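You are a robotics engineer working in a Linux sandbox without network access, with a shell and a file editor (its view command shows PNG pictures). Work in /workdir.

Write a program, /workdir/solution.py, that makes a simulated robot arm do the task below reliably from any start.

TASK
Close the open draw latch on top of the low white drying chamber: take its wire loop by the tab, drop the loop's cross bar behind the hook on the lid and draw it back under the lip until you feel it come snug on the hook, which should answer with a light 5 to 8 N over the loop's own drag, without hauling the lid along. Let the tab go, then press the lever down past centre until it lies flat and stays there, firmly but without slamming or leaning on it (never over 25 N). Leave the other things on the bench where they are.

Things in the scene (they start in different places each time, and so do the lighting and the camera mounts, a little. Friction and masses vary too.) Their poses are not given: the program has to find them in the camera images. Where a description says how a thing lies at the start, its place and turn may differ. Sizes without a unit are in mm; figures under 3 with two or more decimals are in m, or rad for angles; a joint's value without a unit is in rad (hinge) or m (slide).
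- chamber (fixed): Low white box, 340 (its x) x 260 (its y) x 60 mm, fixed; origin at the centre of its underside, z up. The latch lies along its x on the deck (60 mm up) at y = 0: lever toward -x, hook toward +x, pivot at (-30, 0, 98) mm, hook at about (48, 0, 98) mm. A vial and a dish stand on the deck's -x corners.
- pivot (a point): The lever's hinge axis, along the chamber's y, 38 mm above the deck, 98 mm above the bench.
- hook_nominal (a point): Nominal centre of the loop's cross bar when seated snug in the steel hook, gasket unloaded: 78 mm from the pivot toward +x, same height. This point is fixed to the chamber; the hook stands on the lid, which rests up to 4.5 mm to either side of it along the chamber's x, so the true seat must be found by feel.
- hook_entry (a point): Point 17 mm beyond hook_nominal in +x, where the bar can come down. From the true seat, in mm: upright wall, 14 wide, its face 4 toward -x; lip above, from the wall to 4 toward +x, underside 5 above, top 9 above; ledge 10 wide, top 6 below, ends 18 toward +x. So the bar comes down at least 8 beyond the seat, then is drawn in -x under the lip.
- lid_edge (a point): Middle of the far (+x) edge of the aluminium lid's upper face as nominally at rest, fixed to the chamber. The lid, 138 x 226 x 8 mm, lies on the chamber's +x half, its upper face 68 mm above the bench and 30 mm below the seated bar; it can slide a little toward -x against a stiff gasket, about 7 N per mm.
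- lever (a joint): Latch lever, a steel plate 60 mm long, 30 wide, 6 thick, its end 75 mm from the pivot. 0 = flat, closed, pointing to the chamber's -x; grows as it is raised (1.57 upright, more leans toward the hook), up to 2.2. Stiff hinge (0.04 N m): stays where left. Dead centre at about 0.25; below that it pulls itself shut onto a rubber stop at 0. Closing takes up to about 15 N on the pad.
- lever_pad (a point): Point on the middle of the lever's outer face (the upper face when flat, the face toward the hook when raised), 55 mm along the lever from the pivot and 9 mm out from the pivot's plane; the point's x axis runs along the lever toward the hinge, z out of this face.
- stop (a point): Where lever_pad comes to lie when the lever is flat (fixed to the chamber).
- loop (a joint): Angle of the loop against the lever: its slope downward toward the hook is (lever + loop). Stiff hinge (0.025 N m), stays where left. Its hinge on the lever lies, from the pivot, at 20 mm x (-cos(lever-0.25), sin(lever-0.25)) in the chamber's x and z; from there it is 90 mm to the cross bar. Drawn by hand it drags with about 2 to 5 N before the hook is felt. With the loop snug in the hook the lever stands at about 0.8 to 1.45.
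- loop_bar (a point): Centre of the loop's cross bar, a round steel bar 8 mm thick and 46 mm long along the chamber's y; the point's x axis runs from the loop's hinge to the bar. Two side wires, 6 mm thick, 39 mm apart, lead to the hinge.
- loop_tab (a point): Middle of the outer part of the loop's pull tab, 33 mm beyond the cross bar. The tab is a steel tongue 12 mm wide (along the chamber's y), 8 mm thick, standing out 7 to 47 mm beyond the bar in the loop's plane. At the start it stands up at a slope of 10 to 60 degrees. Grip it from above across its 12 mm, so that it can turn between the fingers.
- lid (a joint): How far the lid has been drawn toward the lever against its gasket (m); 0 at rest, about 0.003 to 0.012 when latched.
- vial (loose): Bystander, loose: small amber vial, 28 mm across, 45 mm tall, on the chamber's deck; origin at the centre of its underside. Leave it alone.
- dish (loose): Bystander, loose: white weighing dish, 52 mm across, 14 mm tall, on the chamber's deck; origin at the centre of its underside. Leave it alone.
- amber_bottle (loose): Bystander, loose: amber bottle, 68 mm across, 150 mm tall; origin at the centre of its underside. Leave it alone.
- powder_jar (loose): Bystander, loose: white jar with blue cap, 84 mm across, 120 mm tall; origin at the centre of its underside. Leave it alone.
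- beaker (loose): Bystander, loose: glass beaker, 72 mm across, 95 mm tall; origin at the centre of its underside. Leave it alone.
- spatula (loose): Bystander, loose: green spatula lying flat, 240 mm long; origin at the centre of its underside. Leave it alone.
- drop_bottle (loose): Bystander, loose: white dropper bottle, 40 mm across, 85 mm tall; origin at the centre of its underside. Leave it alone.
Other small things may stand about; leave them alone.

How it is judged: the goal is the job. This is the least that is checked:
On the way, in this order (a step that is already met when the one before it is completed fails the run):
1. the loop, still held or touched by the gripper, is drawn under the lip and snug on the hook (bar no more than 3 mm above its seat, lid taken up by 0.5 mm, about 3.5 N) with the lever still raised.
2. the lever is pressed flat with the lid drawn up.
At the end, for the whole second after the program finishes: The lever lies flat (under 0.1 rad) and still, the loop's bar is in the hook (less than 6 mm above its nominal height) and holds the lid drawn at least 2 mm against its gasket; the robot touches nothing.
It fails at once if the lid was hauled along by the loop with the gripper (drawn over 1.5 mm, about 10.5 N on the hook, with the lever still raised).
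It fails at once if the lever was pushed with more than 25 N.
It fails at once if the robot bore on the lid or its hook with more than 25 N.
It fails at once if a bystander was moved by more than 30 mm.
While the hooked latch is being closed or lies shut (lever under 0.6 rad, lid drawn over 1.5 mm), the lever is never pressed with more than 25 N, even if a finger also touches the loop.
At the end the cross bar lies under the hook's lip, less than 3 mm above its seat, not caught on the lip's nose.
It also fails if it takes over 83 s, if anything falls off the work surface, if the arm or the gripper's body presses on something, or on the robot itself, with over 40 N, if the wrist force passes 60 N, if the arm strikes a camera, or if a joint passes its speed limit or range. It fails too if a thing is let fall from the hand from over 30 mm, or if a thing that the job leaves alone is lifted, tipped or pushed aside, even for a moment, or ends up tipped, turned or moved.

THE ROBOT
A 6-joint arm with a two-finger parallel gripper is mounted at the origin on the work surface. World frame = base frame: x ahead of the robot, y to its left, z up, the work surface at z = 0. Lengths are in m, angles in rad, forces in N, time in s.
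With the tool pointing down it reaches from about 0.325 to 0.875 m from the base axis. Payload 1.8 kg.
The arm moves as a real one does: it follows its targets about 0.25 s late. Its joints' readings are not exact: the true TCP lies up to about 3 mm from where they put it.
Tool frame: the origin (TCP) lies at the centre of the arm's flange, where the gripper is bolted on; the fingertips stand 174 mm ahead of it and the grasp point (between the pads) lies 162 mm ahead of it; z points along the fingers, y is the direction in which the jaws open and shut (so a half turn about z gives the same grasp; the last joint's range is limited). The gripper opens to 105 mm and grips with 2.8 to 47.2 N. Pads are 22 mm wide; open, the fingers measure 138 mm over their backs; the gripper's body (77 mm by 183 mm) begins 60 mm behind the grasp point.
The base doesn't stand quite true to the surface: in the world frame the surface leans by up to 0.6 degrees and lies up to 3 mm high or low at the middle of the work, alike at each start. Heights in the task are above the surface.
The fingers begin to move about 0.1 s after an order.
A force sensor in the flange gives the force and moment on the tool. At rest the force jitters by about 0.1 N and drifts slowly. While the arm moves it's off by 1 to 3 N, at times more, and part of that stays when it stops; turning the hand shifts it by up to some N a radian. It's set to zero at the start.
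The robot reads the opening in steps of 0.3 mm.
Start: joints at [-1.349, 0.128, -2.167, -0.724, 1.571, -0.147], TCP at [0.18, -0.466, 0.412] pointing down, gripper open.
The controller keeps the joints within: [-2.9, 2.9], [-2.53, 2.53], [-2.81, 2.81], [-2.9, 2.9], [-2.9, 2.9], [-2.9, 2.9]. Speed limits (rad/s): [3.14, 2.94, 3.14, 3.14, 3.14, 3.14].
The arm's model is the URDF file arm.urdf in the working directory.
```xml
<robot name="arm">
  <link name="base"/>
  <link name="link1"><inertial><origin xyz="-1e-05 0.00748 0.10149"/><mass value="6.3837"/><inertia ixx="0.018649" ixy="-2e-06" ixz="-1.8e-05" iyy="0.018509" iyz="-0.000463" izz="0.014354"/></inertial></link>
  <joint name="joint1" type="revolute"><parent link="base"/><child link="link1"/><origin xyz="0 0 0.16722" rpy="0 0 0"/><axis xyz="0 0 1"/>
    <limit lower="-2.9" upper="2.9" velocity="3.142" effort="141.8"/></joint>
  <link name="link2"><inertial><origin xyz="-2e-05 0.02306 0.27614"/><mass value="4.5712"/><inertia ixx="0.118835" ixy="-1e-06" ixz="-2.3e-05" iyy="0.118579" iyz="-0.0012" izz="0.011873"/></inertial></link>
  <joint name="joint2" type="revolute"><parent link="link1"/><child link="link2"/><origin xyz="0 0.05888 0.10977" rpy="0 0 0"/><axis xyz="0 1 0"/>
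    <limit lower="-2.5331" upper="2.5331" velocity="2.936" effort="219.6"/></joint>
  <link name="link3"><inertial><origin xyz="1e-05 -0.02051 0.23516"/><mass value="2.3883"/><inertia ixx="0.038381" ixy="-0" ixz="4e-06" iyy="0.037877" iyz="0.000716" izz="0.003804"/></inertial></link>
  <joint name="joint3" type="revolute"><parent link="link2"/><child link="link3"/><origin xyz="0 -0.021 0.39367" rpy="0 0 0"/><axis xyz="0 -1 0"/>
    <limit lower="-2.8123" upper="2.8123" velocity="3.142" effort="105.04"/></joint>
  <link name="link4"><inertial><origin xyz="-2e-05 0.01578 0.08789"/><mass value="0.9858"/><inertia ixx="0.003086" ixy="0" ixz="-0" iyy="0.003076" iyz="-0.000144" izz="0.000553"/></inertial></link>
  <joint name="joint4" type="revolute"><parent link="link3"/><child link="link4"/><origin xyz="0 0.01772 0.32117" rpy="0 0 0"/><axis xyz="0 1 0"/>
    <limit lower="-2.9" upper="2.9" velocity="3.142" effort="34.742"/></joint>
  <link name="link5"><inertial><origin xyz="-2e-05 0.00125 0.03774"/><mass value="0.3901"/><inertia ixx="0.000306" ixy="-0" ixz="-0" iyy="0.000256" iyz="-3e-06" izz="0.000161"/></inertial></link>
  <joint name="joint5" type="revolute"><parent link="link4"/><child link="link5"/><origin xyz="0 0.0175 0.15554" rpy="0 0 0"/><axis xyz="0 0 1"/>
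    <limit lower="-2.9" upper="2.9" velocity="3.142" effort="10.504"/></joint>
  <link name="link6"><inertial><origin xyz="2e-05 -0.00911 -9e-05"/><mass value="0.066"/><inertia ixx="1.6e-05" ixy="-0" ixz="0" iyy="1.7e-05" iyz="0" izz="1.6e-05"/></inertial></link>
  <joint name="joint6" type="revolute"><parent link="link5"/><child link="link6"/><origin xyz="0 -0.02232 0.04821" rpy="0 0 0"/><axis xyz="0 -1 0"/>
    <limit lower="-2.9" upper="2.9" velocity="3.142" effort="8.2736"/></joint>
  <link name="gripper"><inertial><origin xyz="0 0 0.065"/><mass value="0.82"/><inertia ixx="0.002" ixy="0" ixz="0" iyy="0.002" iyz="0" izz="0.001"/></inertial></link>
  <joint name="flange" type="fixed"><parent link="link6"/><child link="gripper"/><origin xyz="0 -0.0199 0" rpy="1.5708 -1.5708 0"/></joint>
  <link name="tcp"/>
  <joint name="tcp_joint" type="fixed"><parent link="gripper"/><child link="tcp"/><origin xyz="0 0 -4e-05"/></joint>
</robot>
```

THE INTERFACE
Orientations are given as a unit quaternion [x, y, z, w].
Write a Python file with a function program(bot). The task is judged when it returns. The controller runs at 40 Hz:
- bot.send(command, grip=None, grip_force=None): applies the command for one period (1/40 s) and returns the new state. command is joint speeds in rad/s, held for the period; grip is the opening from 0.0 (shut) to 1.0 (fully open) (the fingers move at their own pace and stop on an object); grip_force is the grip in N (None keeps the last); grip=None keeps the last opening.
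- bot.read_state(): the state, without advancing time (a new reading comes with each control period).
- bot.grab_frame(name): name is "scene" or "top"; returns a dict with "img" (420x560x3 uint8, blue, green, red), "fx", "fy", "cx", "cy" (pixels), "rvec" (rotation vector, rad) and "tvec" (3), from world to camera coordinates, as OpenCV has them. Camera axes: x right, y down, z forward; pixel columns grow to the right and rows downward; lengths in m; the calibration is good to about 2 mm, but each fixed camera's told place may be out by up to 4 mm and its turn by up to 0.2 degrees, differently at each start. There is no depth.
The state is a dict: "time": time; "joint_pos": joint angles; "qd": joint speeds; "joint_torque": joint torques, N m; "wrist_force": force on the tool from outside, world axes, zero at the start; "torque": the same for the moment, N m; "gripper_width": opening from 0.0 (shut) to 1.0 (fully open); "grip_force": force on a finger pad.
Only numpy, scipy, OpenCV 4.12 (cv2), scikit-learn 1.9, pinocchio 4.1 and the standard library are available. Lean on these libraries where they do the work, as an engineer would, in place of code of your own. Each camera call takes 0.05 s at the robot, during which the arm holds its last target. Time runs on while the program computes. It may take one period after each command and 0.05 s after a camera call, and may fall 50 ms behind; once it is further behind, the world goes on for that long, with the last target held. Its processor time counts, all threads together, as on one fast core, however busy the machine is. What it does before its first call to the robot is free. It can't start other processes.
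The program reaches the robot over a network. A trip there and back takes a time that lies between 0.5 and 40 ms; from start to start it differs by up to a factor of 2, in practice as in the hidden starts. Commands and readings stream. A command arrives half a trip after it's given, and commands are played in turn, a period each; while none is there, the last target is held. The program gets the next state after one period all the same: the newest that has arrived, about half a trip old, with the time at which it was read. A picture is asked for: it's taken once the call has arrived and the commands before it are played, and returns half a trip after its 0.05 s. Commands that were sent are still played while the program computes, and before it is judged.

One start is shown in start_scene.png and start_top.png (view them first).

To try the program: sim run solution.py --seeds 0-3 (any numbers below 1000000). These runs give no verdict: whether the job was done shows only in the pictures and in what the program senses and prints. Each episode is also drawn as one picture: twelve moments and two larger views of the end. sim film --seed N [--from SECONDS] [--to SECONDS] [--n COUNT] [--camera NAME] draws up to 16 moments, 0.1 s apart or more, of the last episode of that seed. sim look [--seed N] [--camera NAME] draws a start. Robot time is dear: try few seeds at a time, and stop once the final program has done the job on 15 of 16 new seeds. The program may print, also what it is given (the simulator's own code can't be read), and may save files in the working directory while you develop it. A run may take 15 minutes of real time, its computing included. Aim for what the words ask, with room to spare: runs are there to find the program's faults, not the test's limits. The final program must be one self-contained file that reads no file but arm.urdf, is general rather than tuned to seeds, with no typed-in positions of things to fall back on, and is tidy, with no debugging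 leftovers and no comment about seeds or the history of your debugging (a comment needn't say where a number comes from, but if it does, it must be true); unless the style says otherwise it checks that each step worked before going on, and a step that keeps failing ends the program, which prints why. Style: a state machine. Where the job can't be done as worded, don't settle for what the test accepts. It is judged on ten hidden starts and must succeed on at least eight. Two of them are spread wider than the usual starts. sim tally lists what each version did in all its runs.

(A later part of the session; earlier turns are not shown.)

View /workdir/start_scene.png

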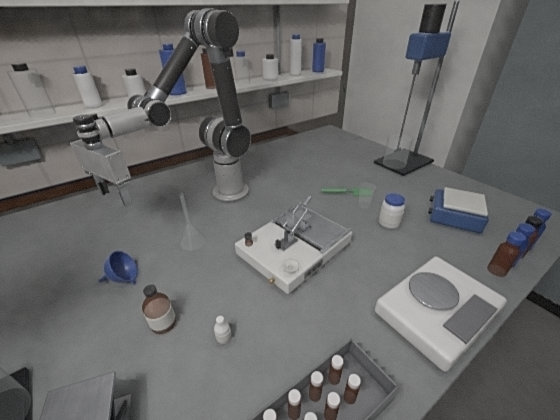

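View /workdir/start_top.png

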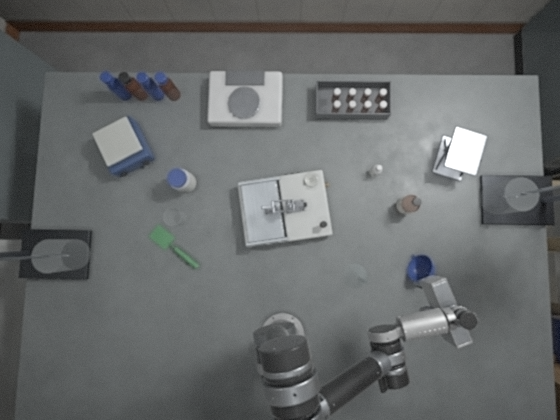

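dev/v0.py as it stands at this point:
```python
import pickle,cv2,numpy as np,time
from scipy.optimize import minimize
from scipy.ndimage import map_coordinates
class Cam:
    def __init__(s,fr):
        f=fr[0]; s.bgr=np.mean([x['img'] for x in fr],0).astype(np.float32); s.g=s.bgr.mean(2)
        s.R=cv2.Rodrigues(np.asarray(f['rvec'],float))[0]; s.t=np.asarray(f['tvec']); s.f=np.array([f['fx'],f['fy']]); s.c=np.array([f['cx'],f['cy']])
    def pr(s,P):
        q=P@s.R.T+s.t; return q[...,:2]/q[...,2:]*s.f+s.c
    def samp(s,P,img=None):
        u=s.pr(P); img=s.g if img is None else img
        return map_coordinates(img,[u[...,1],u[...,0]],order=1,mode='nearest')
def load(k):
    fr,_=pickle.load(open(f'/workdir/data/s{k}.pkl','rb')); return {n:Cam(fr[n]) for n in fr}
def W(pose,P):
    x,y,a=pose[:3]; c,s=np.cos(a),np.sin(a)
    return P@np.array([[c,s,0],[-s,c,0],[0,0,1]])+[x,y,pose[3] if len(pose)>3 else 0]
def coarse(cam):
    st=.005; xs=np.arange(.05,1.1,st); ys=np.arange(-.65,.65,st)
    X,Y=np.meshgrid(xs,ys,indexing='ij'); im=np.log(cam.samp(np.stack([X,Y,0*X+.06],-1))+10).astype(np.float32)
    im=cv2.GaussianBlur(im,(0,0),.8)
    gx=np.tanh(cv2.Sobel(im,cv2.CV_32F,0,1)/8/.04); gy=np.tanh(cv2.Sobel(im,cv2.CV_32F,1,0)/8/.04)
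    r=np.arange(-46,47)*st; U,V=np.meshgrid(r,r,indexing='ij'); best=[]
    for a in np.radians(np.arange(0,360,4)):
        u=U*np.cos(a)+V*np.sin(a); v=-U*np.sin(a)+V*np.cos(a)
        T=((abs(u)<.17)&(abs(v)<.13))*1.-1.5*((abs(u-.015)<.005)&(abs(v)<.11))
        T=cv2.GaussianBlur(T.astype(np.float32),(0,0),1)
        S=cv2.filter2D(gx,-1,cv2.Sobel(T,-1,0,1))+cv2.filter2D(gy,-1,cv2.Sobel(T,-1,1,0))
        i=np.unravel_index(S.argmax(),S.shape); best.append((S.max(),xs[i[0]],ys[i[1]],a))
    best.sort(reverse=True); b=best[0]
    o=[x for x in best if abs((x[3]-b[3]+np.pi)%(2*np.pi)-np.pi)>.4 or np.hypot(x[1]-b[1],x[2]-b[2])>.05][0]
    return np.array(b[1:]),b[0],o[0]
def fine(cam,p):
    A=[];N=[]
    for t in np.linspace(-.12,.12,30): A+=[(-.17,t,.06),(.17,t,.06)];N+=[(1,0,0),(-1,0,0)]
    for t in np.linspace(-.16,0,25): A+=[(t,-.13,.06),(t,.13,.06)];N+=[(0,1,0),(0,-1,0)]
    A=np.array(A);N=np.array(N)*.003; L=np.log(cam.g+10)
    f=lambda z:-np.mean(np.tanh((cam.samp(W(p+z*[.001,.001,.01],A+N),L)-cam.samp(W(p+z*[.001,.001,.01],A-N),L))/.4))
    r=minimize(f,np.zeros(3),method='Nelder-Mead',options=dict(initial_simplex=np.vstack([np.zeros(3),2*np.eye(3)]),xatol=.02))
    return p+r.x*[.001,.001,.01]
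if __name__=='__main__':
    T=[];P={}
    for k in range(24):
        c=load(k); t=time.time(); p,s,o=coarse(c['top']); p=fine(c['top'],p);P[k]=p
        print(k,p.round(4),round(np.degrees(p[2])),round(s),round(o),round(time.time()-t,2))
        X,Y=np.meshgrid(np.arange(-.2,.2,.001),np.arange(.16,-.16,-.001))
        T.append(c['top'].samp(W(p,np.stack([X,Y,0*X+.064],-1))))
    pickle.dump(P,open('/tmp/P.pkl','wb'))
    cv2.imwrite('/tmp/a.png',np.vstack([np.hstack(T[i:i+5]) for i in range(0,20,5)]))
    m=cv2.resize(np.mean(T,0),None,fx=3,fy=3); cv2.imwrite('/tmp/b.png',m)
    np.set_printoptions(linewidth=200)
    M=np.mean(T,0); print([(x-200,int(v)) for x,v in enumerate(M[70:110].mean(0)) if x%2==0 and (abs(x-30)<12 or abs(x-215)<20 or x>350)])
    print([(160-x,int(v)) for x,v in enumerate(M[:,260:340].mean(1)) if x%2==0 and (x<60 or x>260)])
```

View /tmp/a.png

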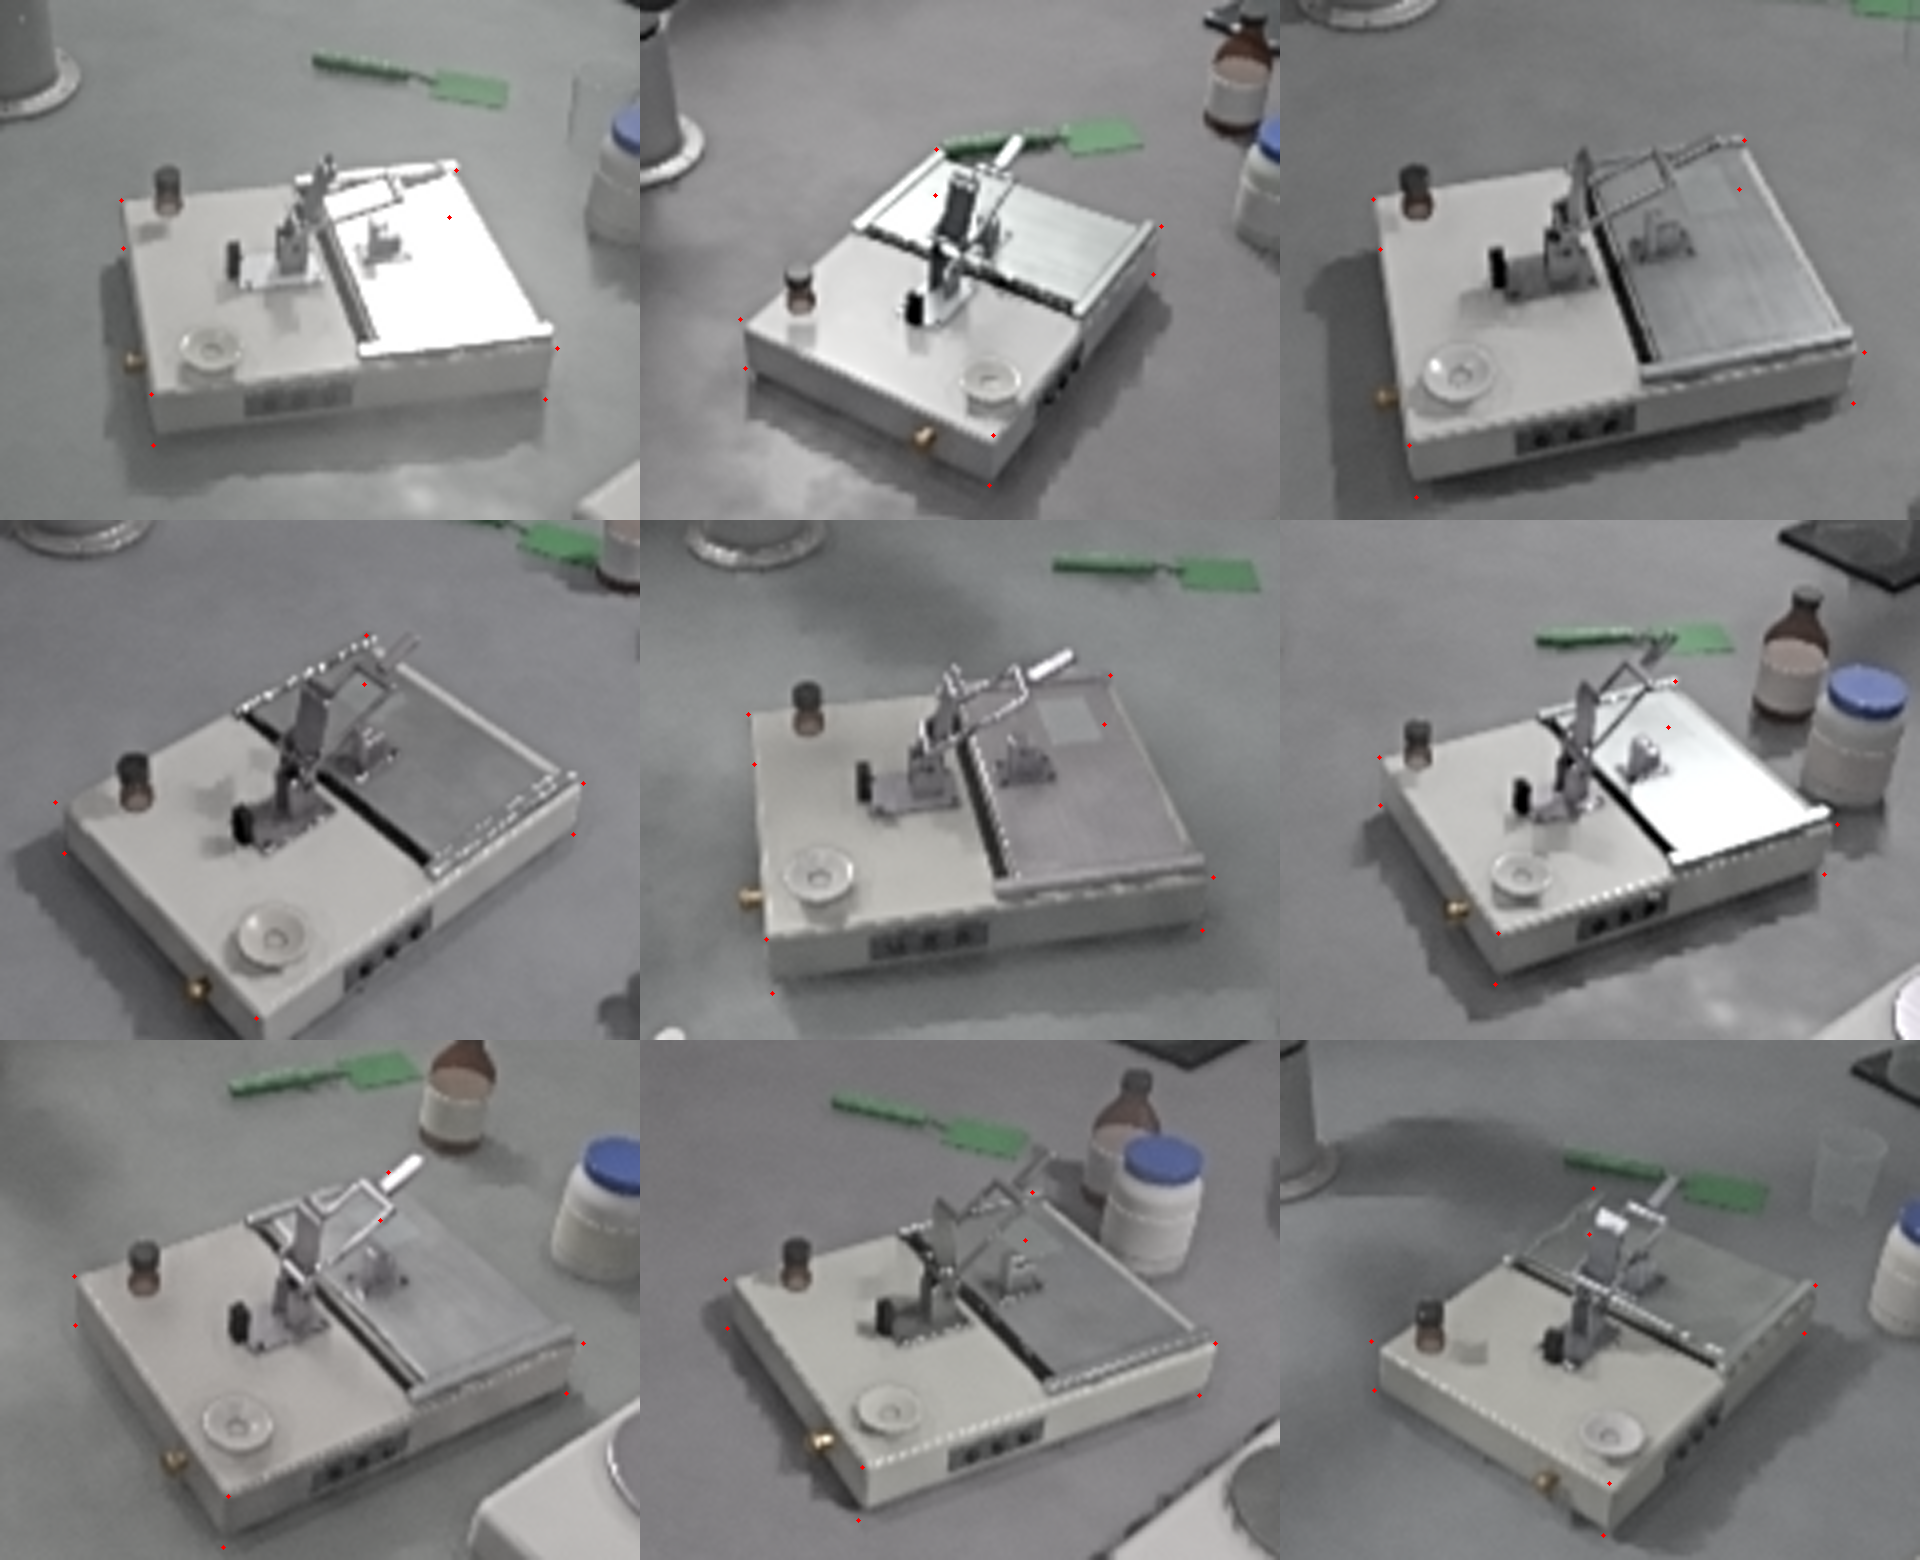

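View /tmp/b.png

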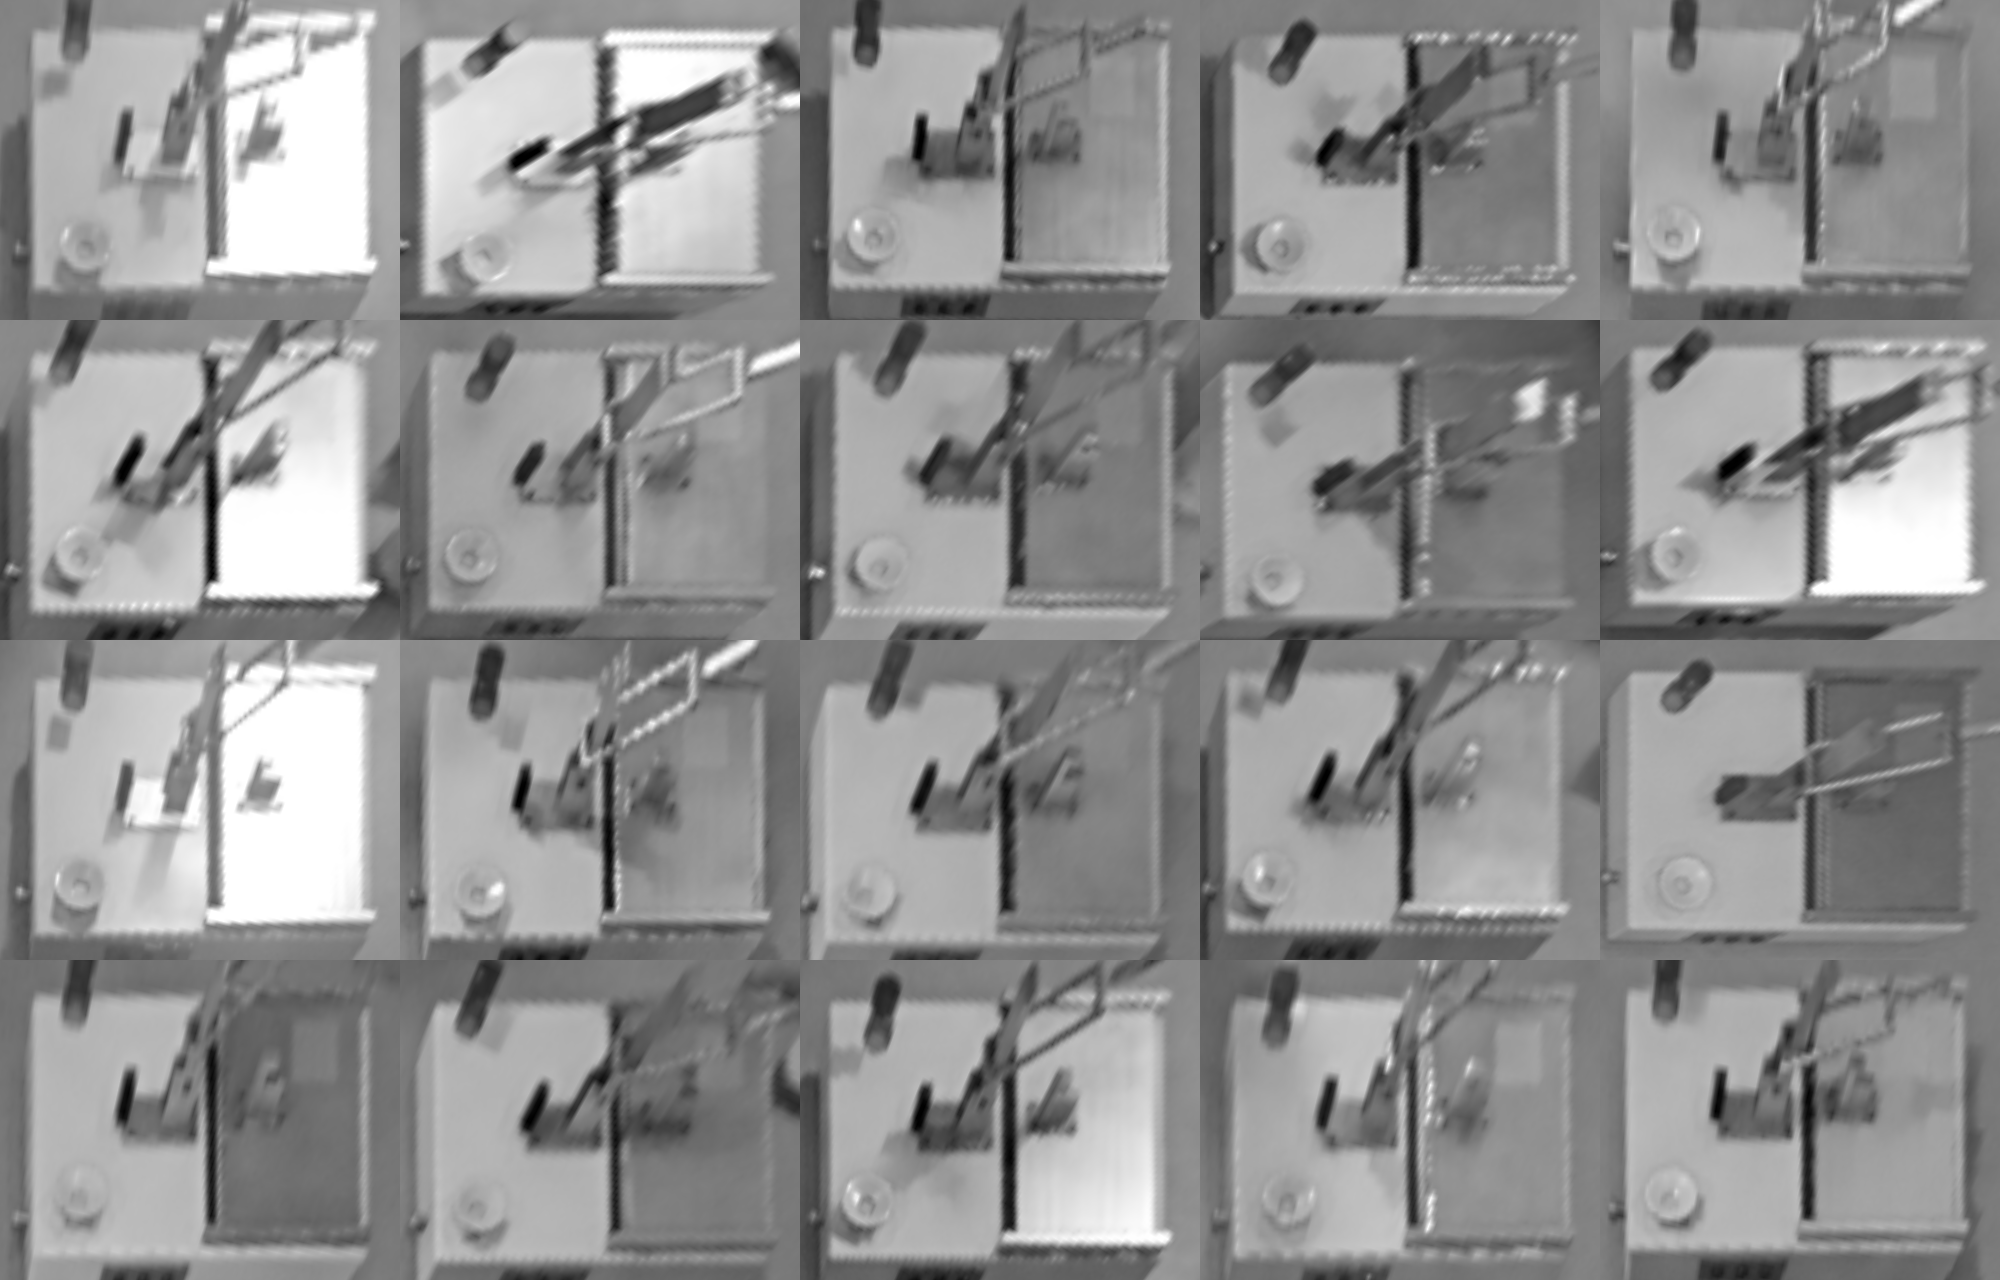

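```bash
cd /workdir; cat > dev/vis.py <<'E'
import cv2
import numpy as np
from scipy.ndimage import map_coordinates
from scipy.optimize import minimize

MM = 1e-3
X, Y, Z = np.eye(3)

# Chamber and latch, in the chamber's frame.
HALF_LENGTH, HALF_WIDTH, DECK = 170 * MM, 130 * MM, 60 * MM
GASKET_X, GASKET_TOP, GASKET_HALF_LENGTH = 10.5 * MM, 66 * MM, 110 * MM
STOP_X = -82 * MM
LID_TOP = 68 * MM
PIVOT = np.array([-30, 0, 98]) * MM
SEAT = np.array([48, 0, 98]) * MM
CRANK, DEAD_CENTRE, LEVER_MAX = 20 * MM, 0.25, 2.2
LOOP_LENGTH, TAB_GRIP, TAB_END = 90 * MM, 123 * MM, 137 * MM
WIRE_Y = 19.5 * MM


def xz(x, z):
    """Vectors in the latch's plane."""
    x, z = np.broadcast_arrays(x, z)
    return np.stack([x, np.zeros(x.shape), z], axis=-1)


def along_lever(lever):
    return xz(-np.cos(lever), np.sin(lever))


def out_of_lever(lever):
    return xz(np.sin(lever), np.cos(lever))


def along_loop(slope):
    return xz(np.cos(slope), np.sin(slope))


def loop_hinge(lever):
    return PIVOT + CRANK * along_lever(lever - DEAD_CENTRE)


def yaw_matrix(yaw):
    return cv2.Rodrigues(Z * yaw)[0]


def to_world(pose, points):
    """Chamber points in the world, for a pose (x, y, yaw)."""
    return points @ yaw_matrix(pose[2]).T + [pose[0], pose[1], 0]


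class View:
    """The mean of some frames of one camera, as log brightness."""

    def __init__(self, frames):
        first = frames[0]
        grey = np.mean([f["img"] for f in frames], axis=(0, 3))
        self.image = np.log(grey + 20)
        self.rotation = cv2.Rodrigues(np.asarray(first["rvec"], float))[0]
        self.translation = np.ravel(first["tvec"])
        self.focal = np.array([first["fx"], first["fy"]])
        self.centre = np.array([first["cx"], first["cy"]])

    def project(self, points):
        local = points @ self.rotation.T + self.translation
        return local[..., :2] / local[..., 2:] * self.focal + self.centre

    def sample(self, pixels):
        return map_coordinates(self.image, [pixels[..., 1], pixels[..., 0]], order=1, mode="nearest")

    def line(self, pose, start, end, count):
        """Pixels along lines of the chamber's frame, and the lines' unit normals in the image."""
        a, b = (self.project(to_world(pose, np.asarray(p)))[..., None, :] for p in (start, end))
        normal = (b - a)[..., ::-1] * [1, -1]
        normal /= np.linalg.norm(normal, axis=-1, keepdims=True) + 1e-9
        return a + (b - a) * np.linspace(0, 1, count)[:, None], normal


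def search_chamber(top):
    """Match the box's outline and dark gasket over the bench; returns a rough pose and its score."""
    cell = 5 * MM
    xs, ys = np.arange(0.1, 1.05, cell), np.arange(-0.6, 0.6, cell)
    gx, gy = np.meshgrid(xs, ys, indexing="ij")
    plan = top.sample(top.project(np.stack([gx, gy, np.full(gx.shape, DECK)], axis=-1)))
    plan = cv2.GaussianBlur(plan.astype(np.float32), (0, 0), 0.8)
    edges = [np.tanh(g / 0.04) for g in np.gradient(plan)]
    kx, ky = np.meshgrid(*[np.arange(-46, 47) * cell] * 2, indexing="ij")
    best_score, best_pose = -np.inf, None
    for yaw in np.radians(np.arange(0, 360, 4)):
        u = kx * np.cos(yaw) + ky * np.sin(yaw)
        v = ky * np.cos(yaw) - kx * np.sin(yaw)
        box = (abs(u) < HALF_LENGTH) & (abs(v) < HALF_WIDTH)
        gasket = (abs(u - GASKET_X) < cell) & (abs(v) < GASKET_HALF_LENGTH)
        kernels = np.gradient(cv2.GaussianBlur(np.float32(box - 1.5 * gasket), (0, 0), 1))
        match = sum(cv2.filter2D(e, -1, k) for e, k in zip(edges, kernels)) / np.hypot(*kernels).sum()
        i, j = np.unravel_index(match.argmax(), match.shape)
        if match[i, j] > best_score:
            best_score, best_pose = match[i, j], np.array([xs[i], ys[j], yaw])
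    return best_pose, best_score


def box_score(view, pose, shift=np.zeros(2)):
    """How well the deck's edges, the gasket and the rubber stop fit, for pixel shifts (..., 2)."""
    shift = np.asarray(shift)[..., None, :]

    def step(start, end):
        pixels, normal = view.line(pose, start, end, 30)
        jump = view.sample(pixels + shift + 0.8 * normal) - view.sample(pixels + shift - 0.8 * normal)
        return np.tanh(abs(jump.mean(axis=-1)) / 0.4)

    def dark(start, end):
        pixels, normal = view.line(pose, start, end, 20)
        sides = view.sample(pixels + shift + 2 * normal) + view.sample(pixels + shift - 2 * normal)
        return np.tanh((sides / 2 - view.sample(pixels + shift)).mean(axis=-1) / 1.5)

    a, b = HALF_LENGTH, HALF_WIDTH
    score = step([-a, -0.9 * b, DECK], [-a, 0.9 * b, DECK])
    for side in (-1, 1):
        score = score + step([-0.95 * a, side * b, DECK], [-0.1 * a, side * b, DECK])
        score = score + dark([GASKET_X, side * 30 * MM, GASKET_TOP], [GASKET_X, side * 105 * MM, GASKET_TOP])
    return score, step, dark


def fit_top(view, pose):
    scale = np.array([MM, MM, 0.01])
    def cost(d):
        s, step, dark = box_score(view, pose + d * scale)
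        return -s - step([HALF_LENGTH, -.11, DECK], [HALF_LENGTH, .11, DECK])*.5
    fit = minimize(cost, np.zeros(3), method="Nelder-Mead",
                   options={"initial_simplex": np.vstack([np.zeros(3), 2 * np.eye(3)]), "xatol": 0.05, "fatol": 1e-3})
    return pose + fit.x * scale


def align(view, pose):
    steps = np.arange(-6, 6.01, 0.2)
    shifts = np.stack(np.meshgrid(steps, steps), axis=-1).reshape(-1, 2)
    s, step, dark = box_score(view, pose, shifts)
    px = view.line(pose, [STOP_X, 0, 72 * MM], [STOP_X, 0, 92 * MM], 6)[0]
    s = s - 0.5 * view.sample(px + shifts[:, None]).mean(axis=-1)
    shift = shifts[s.argmax()]
    view.centre = view.centre + shift
    return shift


def strip_score(view, pose, start, end, half_width, pieces):
    """How much thin strips stand out from both their sides, whether bright or dark."""
    pixels, normal = view.line(pose, start, end, 4 * pieces)
    mid, left, right = (view.sample(pixels + k * half_width * normal) for k in (0, 1, -1))
    shape = mid.shape[:-1] + (pieces, 4)
    a, b = (mid - left).reshape(shape).mean(axis=-1), (mid - right).reshape(shape).mean(axis=-1)
    ridge = abs(a + b) / 2 - 0.35 * abs(a - b)
    return np.sqrt(np.clip(ridge, 0, 0.3) + 0.005).sum(axis=-1)


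def loop_scores(view, pose, lever, slope):
    hinge, u = loop_hinge(lever), along_loop(slope)
    bar = hinge + LOOP_LENGTH * u
    score = strip_score(view, pose, bar - 20 * MM * Y, bar + 20 * MM * Y, 2.0, 2)
    for side in (-1, 1):
        y = side * WIRE_Y * Y
        score += strip_score(view, pose, hinge + 10 * MM * u + y, bar - 4 * MM * u + y, 1.8, 4)
    score += 1.5*strip_score(view, pose, bar + 10 * MM * u, hinge + (TAB_END - 2 * MM) * u, 2.8, 2)
    score -= strip_score(view, pose, hinge + (TAB_END + 5 * MM) * u, hinge + (TAB_END + 15 * MM) * u, 2.8, 1)
    return score
E
cat > dev/v2.py <<'E'
import sys,pickle,time; sys.path.insert(0,'dev')
from vis import *
T=[]
for k in range(24):
    fr,_=pickle.load(open(f'data/s{k}.pkl','rb')); top,sc=View(fr['top']),View(fr['scene'])
    t=time.time(); p,s=search_chamber(top); p=fit_top(top,p); sh=align(sc,p)
    A,S=np.meshgrid(np.arange(1.0,2.21,.05),np.radians(np.arange(0,72,.5)),indexing='ij')
    s1,s2=loop_scores(top,p,A,S),loop_scores(sc,p,A,S); tot=s1+s2
    r=lambda m:(lambda i:(round(A[i],2),round(np.degrees(S[i]),1),round(m[i],2)))(np.unravel_index(m.argmax(),m.shape))
    a,sl,b=r(tot); o=np.where(abs(np.degrees(S)-sl)>5,tot,0)
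    print(k,round(s,2),p.round(4),sh.round(1),*[np.array(r(m)) for m in (s1,s2,tot,o)],round(time.time()-t,2))
    sl=np.radians(sl);H=loop_hinge(a);u=along_loop(sl);B=H+.09*u
    row=[]
    for v,n in((sc,'scene'),(top,'top')):
        u0=v.project(to_world(p,np.array([.02,0,.13]))).round()
        im=np.mean([f['img'] for f in fr[n]],0).astype(np.float32)
        im=cv2.resize(cv2.getRectSubPix(im,(80,70),tuple(u0-.5)),None,fx=6,fy=6,interpolation=cv2.INTER_CUBIC).clip(0,255).astype(np.uint8)
        for q in [H+Y*WIRE_Y,H-Y*WIRE_Y,B+Y*WIRE_Y,B-Y*WIRE_Y,H+TAB_END*u,H+.097*u,PIVOT+.075*along_lever(a)+.006*out_of_lever(a)+.015*Y,PIVOT+.075*along_lever(a)+.006*out_of_lever(a)-.015*Y,np.array([STOP_X,0,.082]),SEAT]:
            w=(v.project(to_world(p,q))-u0+[40,35]+.5)*6-.5
            cv2.circle(im,tuple(w.round().astype(int)),2,(0,0,255),-1)
        cv2.putText(im,str(k),(5,20),0,.7,(0,255,255),2);row.append(im)
    T.append(np.hstack(row))
for j in range(3): cv2.imwrite(f'/tmp/a{j}.png',np.vstack([np.hstack(T[i:i+2]) for i in range(8*j,8*j+8,2)]))
E
python3 dev/v2.py
```

View /tmp/a0.png

View /tmp/a1.png

```text
0 1.04 [0.5366 0.043  1.1145] [0.  0.2] [ 1.7  71.5   2.63] [ 1.8  16.5   5.31] [ 1.8  16.5   7.06] [ 2.2  22.5   5.84] 1.03
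1 0.94 [0.4779 0.1024 1.8983] [0.  2.4] [ 1.75 66.5   3.07] [ 2.2  22.5   3.91] [ 2.2  22.5   6.27] [ 2.05 70.5   5.92] 0.94
2 0.98 [ 0.5729 -0.0815  1.1844] [-0.6 -0.2] [ 2.2  34.    3.84] [ 1.75 24.5   3.9 ] [ 1.75 24.5   7.12] [ 2.05 29.5   6.52] 1.02
3 0.76 [ 0.5844 -0.0781  1.6541] [1.  0.8] [ 2.   26.5   4.99] [ 1.7  25.    3.63] [ 1.75 24.5   7.94] [ 2.05 29.5   7.52] 1.01
4 0.97 [ 0.5578 -0.0747  1.1752] [-0.2  0.2] [ 2.15 38.    4.68] [ 1.85 35.    5.21] [ 1.9  35.    9.12] [ 2.1  41.    8.04] 1.0
5 0.89 [0.5371 0.1382 1.3693] [-0.2  0.6] [ 1.6  46.    4.22] [ 1.6  47.5   5.57] [ 1.6 46.   9.7] [ 2.   51.5   9.12] 1.01
6 0.84 [0.6304 0.0596 1.4581] [-0.6  0.6] [ 1.9  36.    3.01] [ 1.85 37.5   4.58] [ 1.85 37.5   7.54] [ 1.8  29.5   6.52] 1.04
7 0.96 [0.593  0.1434 1.316 ] [1.  0.8] [ 1.9  43.    5.18] [ 1.45 40.5   4.01] [ 1.5  41.    8.98] [ 1.85 46.5   8.08] 0.91
8 0.92 [0.5001 0.1049 1.8458] [0.8 2.8] [ 1.55 14.    3.78] [ 1.75 25.5   4.71] [ 1.8  24.5   8.13] [ 1.6  19.    6.76] 0.72
9 0.82 [0.4884 0.0595 1.8379] [-1.6  0.2] [ 2.2  36.    4.29] [ 2.   28.5   4.37] [ 1.95 28.5   8.27] [ 2.2  34.    8.03] 0.8
10 0.96 [ 0.5802 -0.0762  1.2409] [1.  1.4] [ 1.85 49.    3.94] [ 1.45 43.    5.45] [ 1.65 44.    8.87] [ 2.   49.5   7.64] 1.05
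11 1.04 [0.6037 0.0477 1.1268] [-0.4  2. ] [ 2.2  44.    2.97] [ 1.65 38.    6.6 ] [ 1.65 37.    8.9 ] [ 2.2  42.5   7.14] 1.07
12 0.94 [0.5476 0.1521 1.2696] [-0.4  2.8] [ 1.25 26.    3.66] [ 1.7  32.    3.37] [ 1.35 30.5   6.64] [ 1.25 25.    6.28] 1.04
13 0.82 [0.4992 0.1061 1.3495] [-1.4  1. ] [ 1.8 48.5  4.3] [ 1.55 48.    4.67] [ 1.55 48.    8.53] [ 1.95 53.5   7.86] 0.9
14 0.94 [ 0.6213 -0.0789  1.9199] [-0.4  1.2] [ 1.65 41.5   4.05] [ 1.55 39.    4.98] [ 1.55 39.5   8.98] [ 1.75 45.    8.46] 0.66
15 1.02 [0.4699 0.0988 1.1424] [0.2 1.2] [ 2.2  64.    3.75] [ 1.55 54.5   3.72] [ 1.55 54.5   7.24] [ 1.3  49.    6.86] 0.75
16 0.69 [0.434  0.0884 1.4304] [2.2 2. ] [ 2.2  32.5   4.07] [1.   0.   2.78] [ 2.   24.    6.28] [ 1.9  15.    6.22] 0.76
17 0.82 [ 0.4634 -0.1168  1.4491] [0.8 2.2] [ 1.15 37.    4.03] [ 1.45 38.5   6.36] [ 1.45 39.    9.9 ] [ 2.   44.5   7.92] 0.81
18 0.97 [0.5144 0.0969 1.1765] [0.8 1.6] [ 1.8  52.    4.22] [ 1.55 52.    4.59] [ 1.55 51.5   8.51] [ 1.9  57.    8.31] 0.97
19 0.88 [ 0.5453 -0.0134  1.1603] [-1.2  0.4] [ 2.2  32.5   5.03] [ 1.95 21.5   4.08] [ 1.85 22.    8.93] [ 2.05 27.5   7.85] 1.04
20 0.85 [0.5114 0.0208 1.5969] [0.8 1.2] [ 1.65 41.    3.14] [ 1.2  42.5   5.56] [ 1.5  40.5   8.42] [ 2.15 53.5   7.44] 0.92
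21 0.99 [0.4662 0.063  1.1869] [-1.8  0.4] [ 1.05 36.5   4.57] [ 1.6  43.    5.46] [ 1.65 42.5   9.81] [ 2.2  48.    7.95] 1.02
22 0.84 [ 0.6016 -0.1139  1.7197] [0.8 1.2] [ 1.65 57.5   4.94] [ 1.5  53.    5.43] [ 1.5  53.   10.04] [ 1.75 58.    8.89] 1.02
23 0.98 [0.5641 0.1076 1.2049] [0.  0.8] [ 1.55 25.    3.66] [ 1.65 34.    4.91] [ 1.7  32.    8.42] [ 1.8 37.5  6.8] 0.89
```

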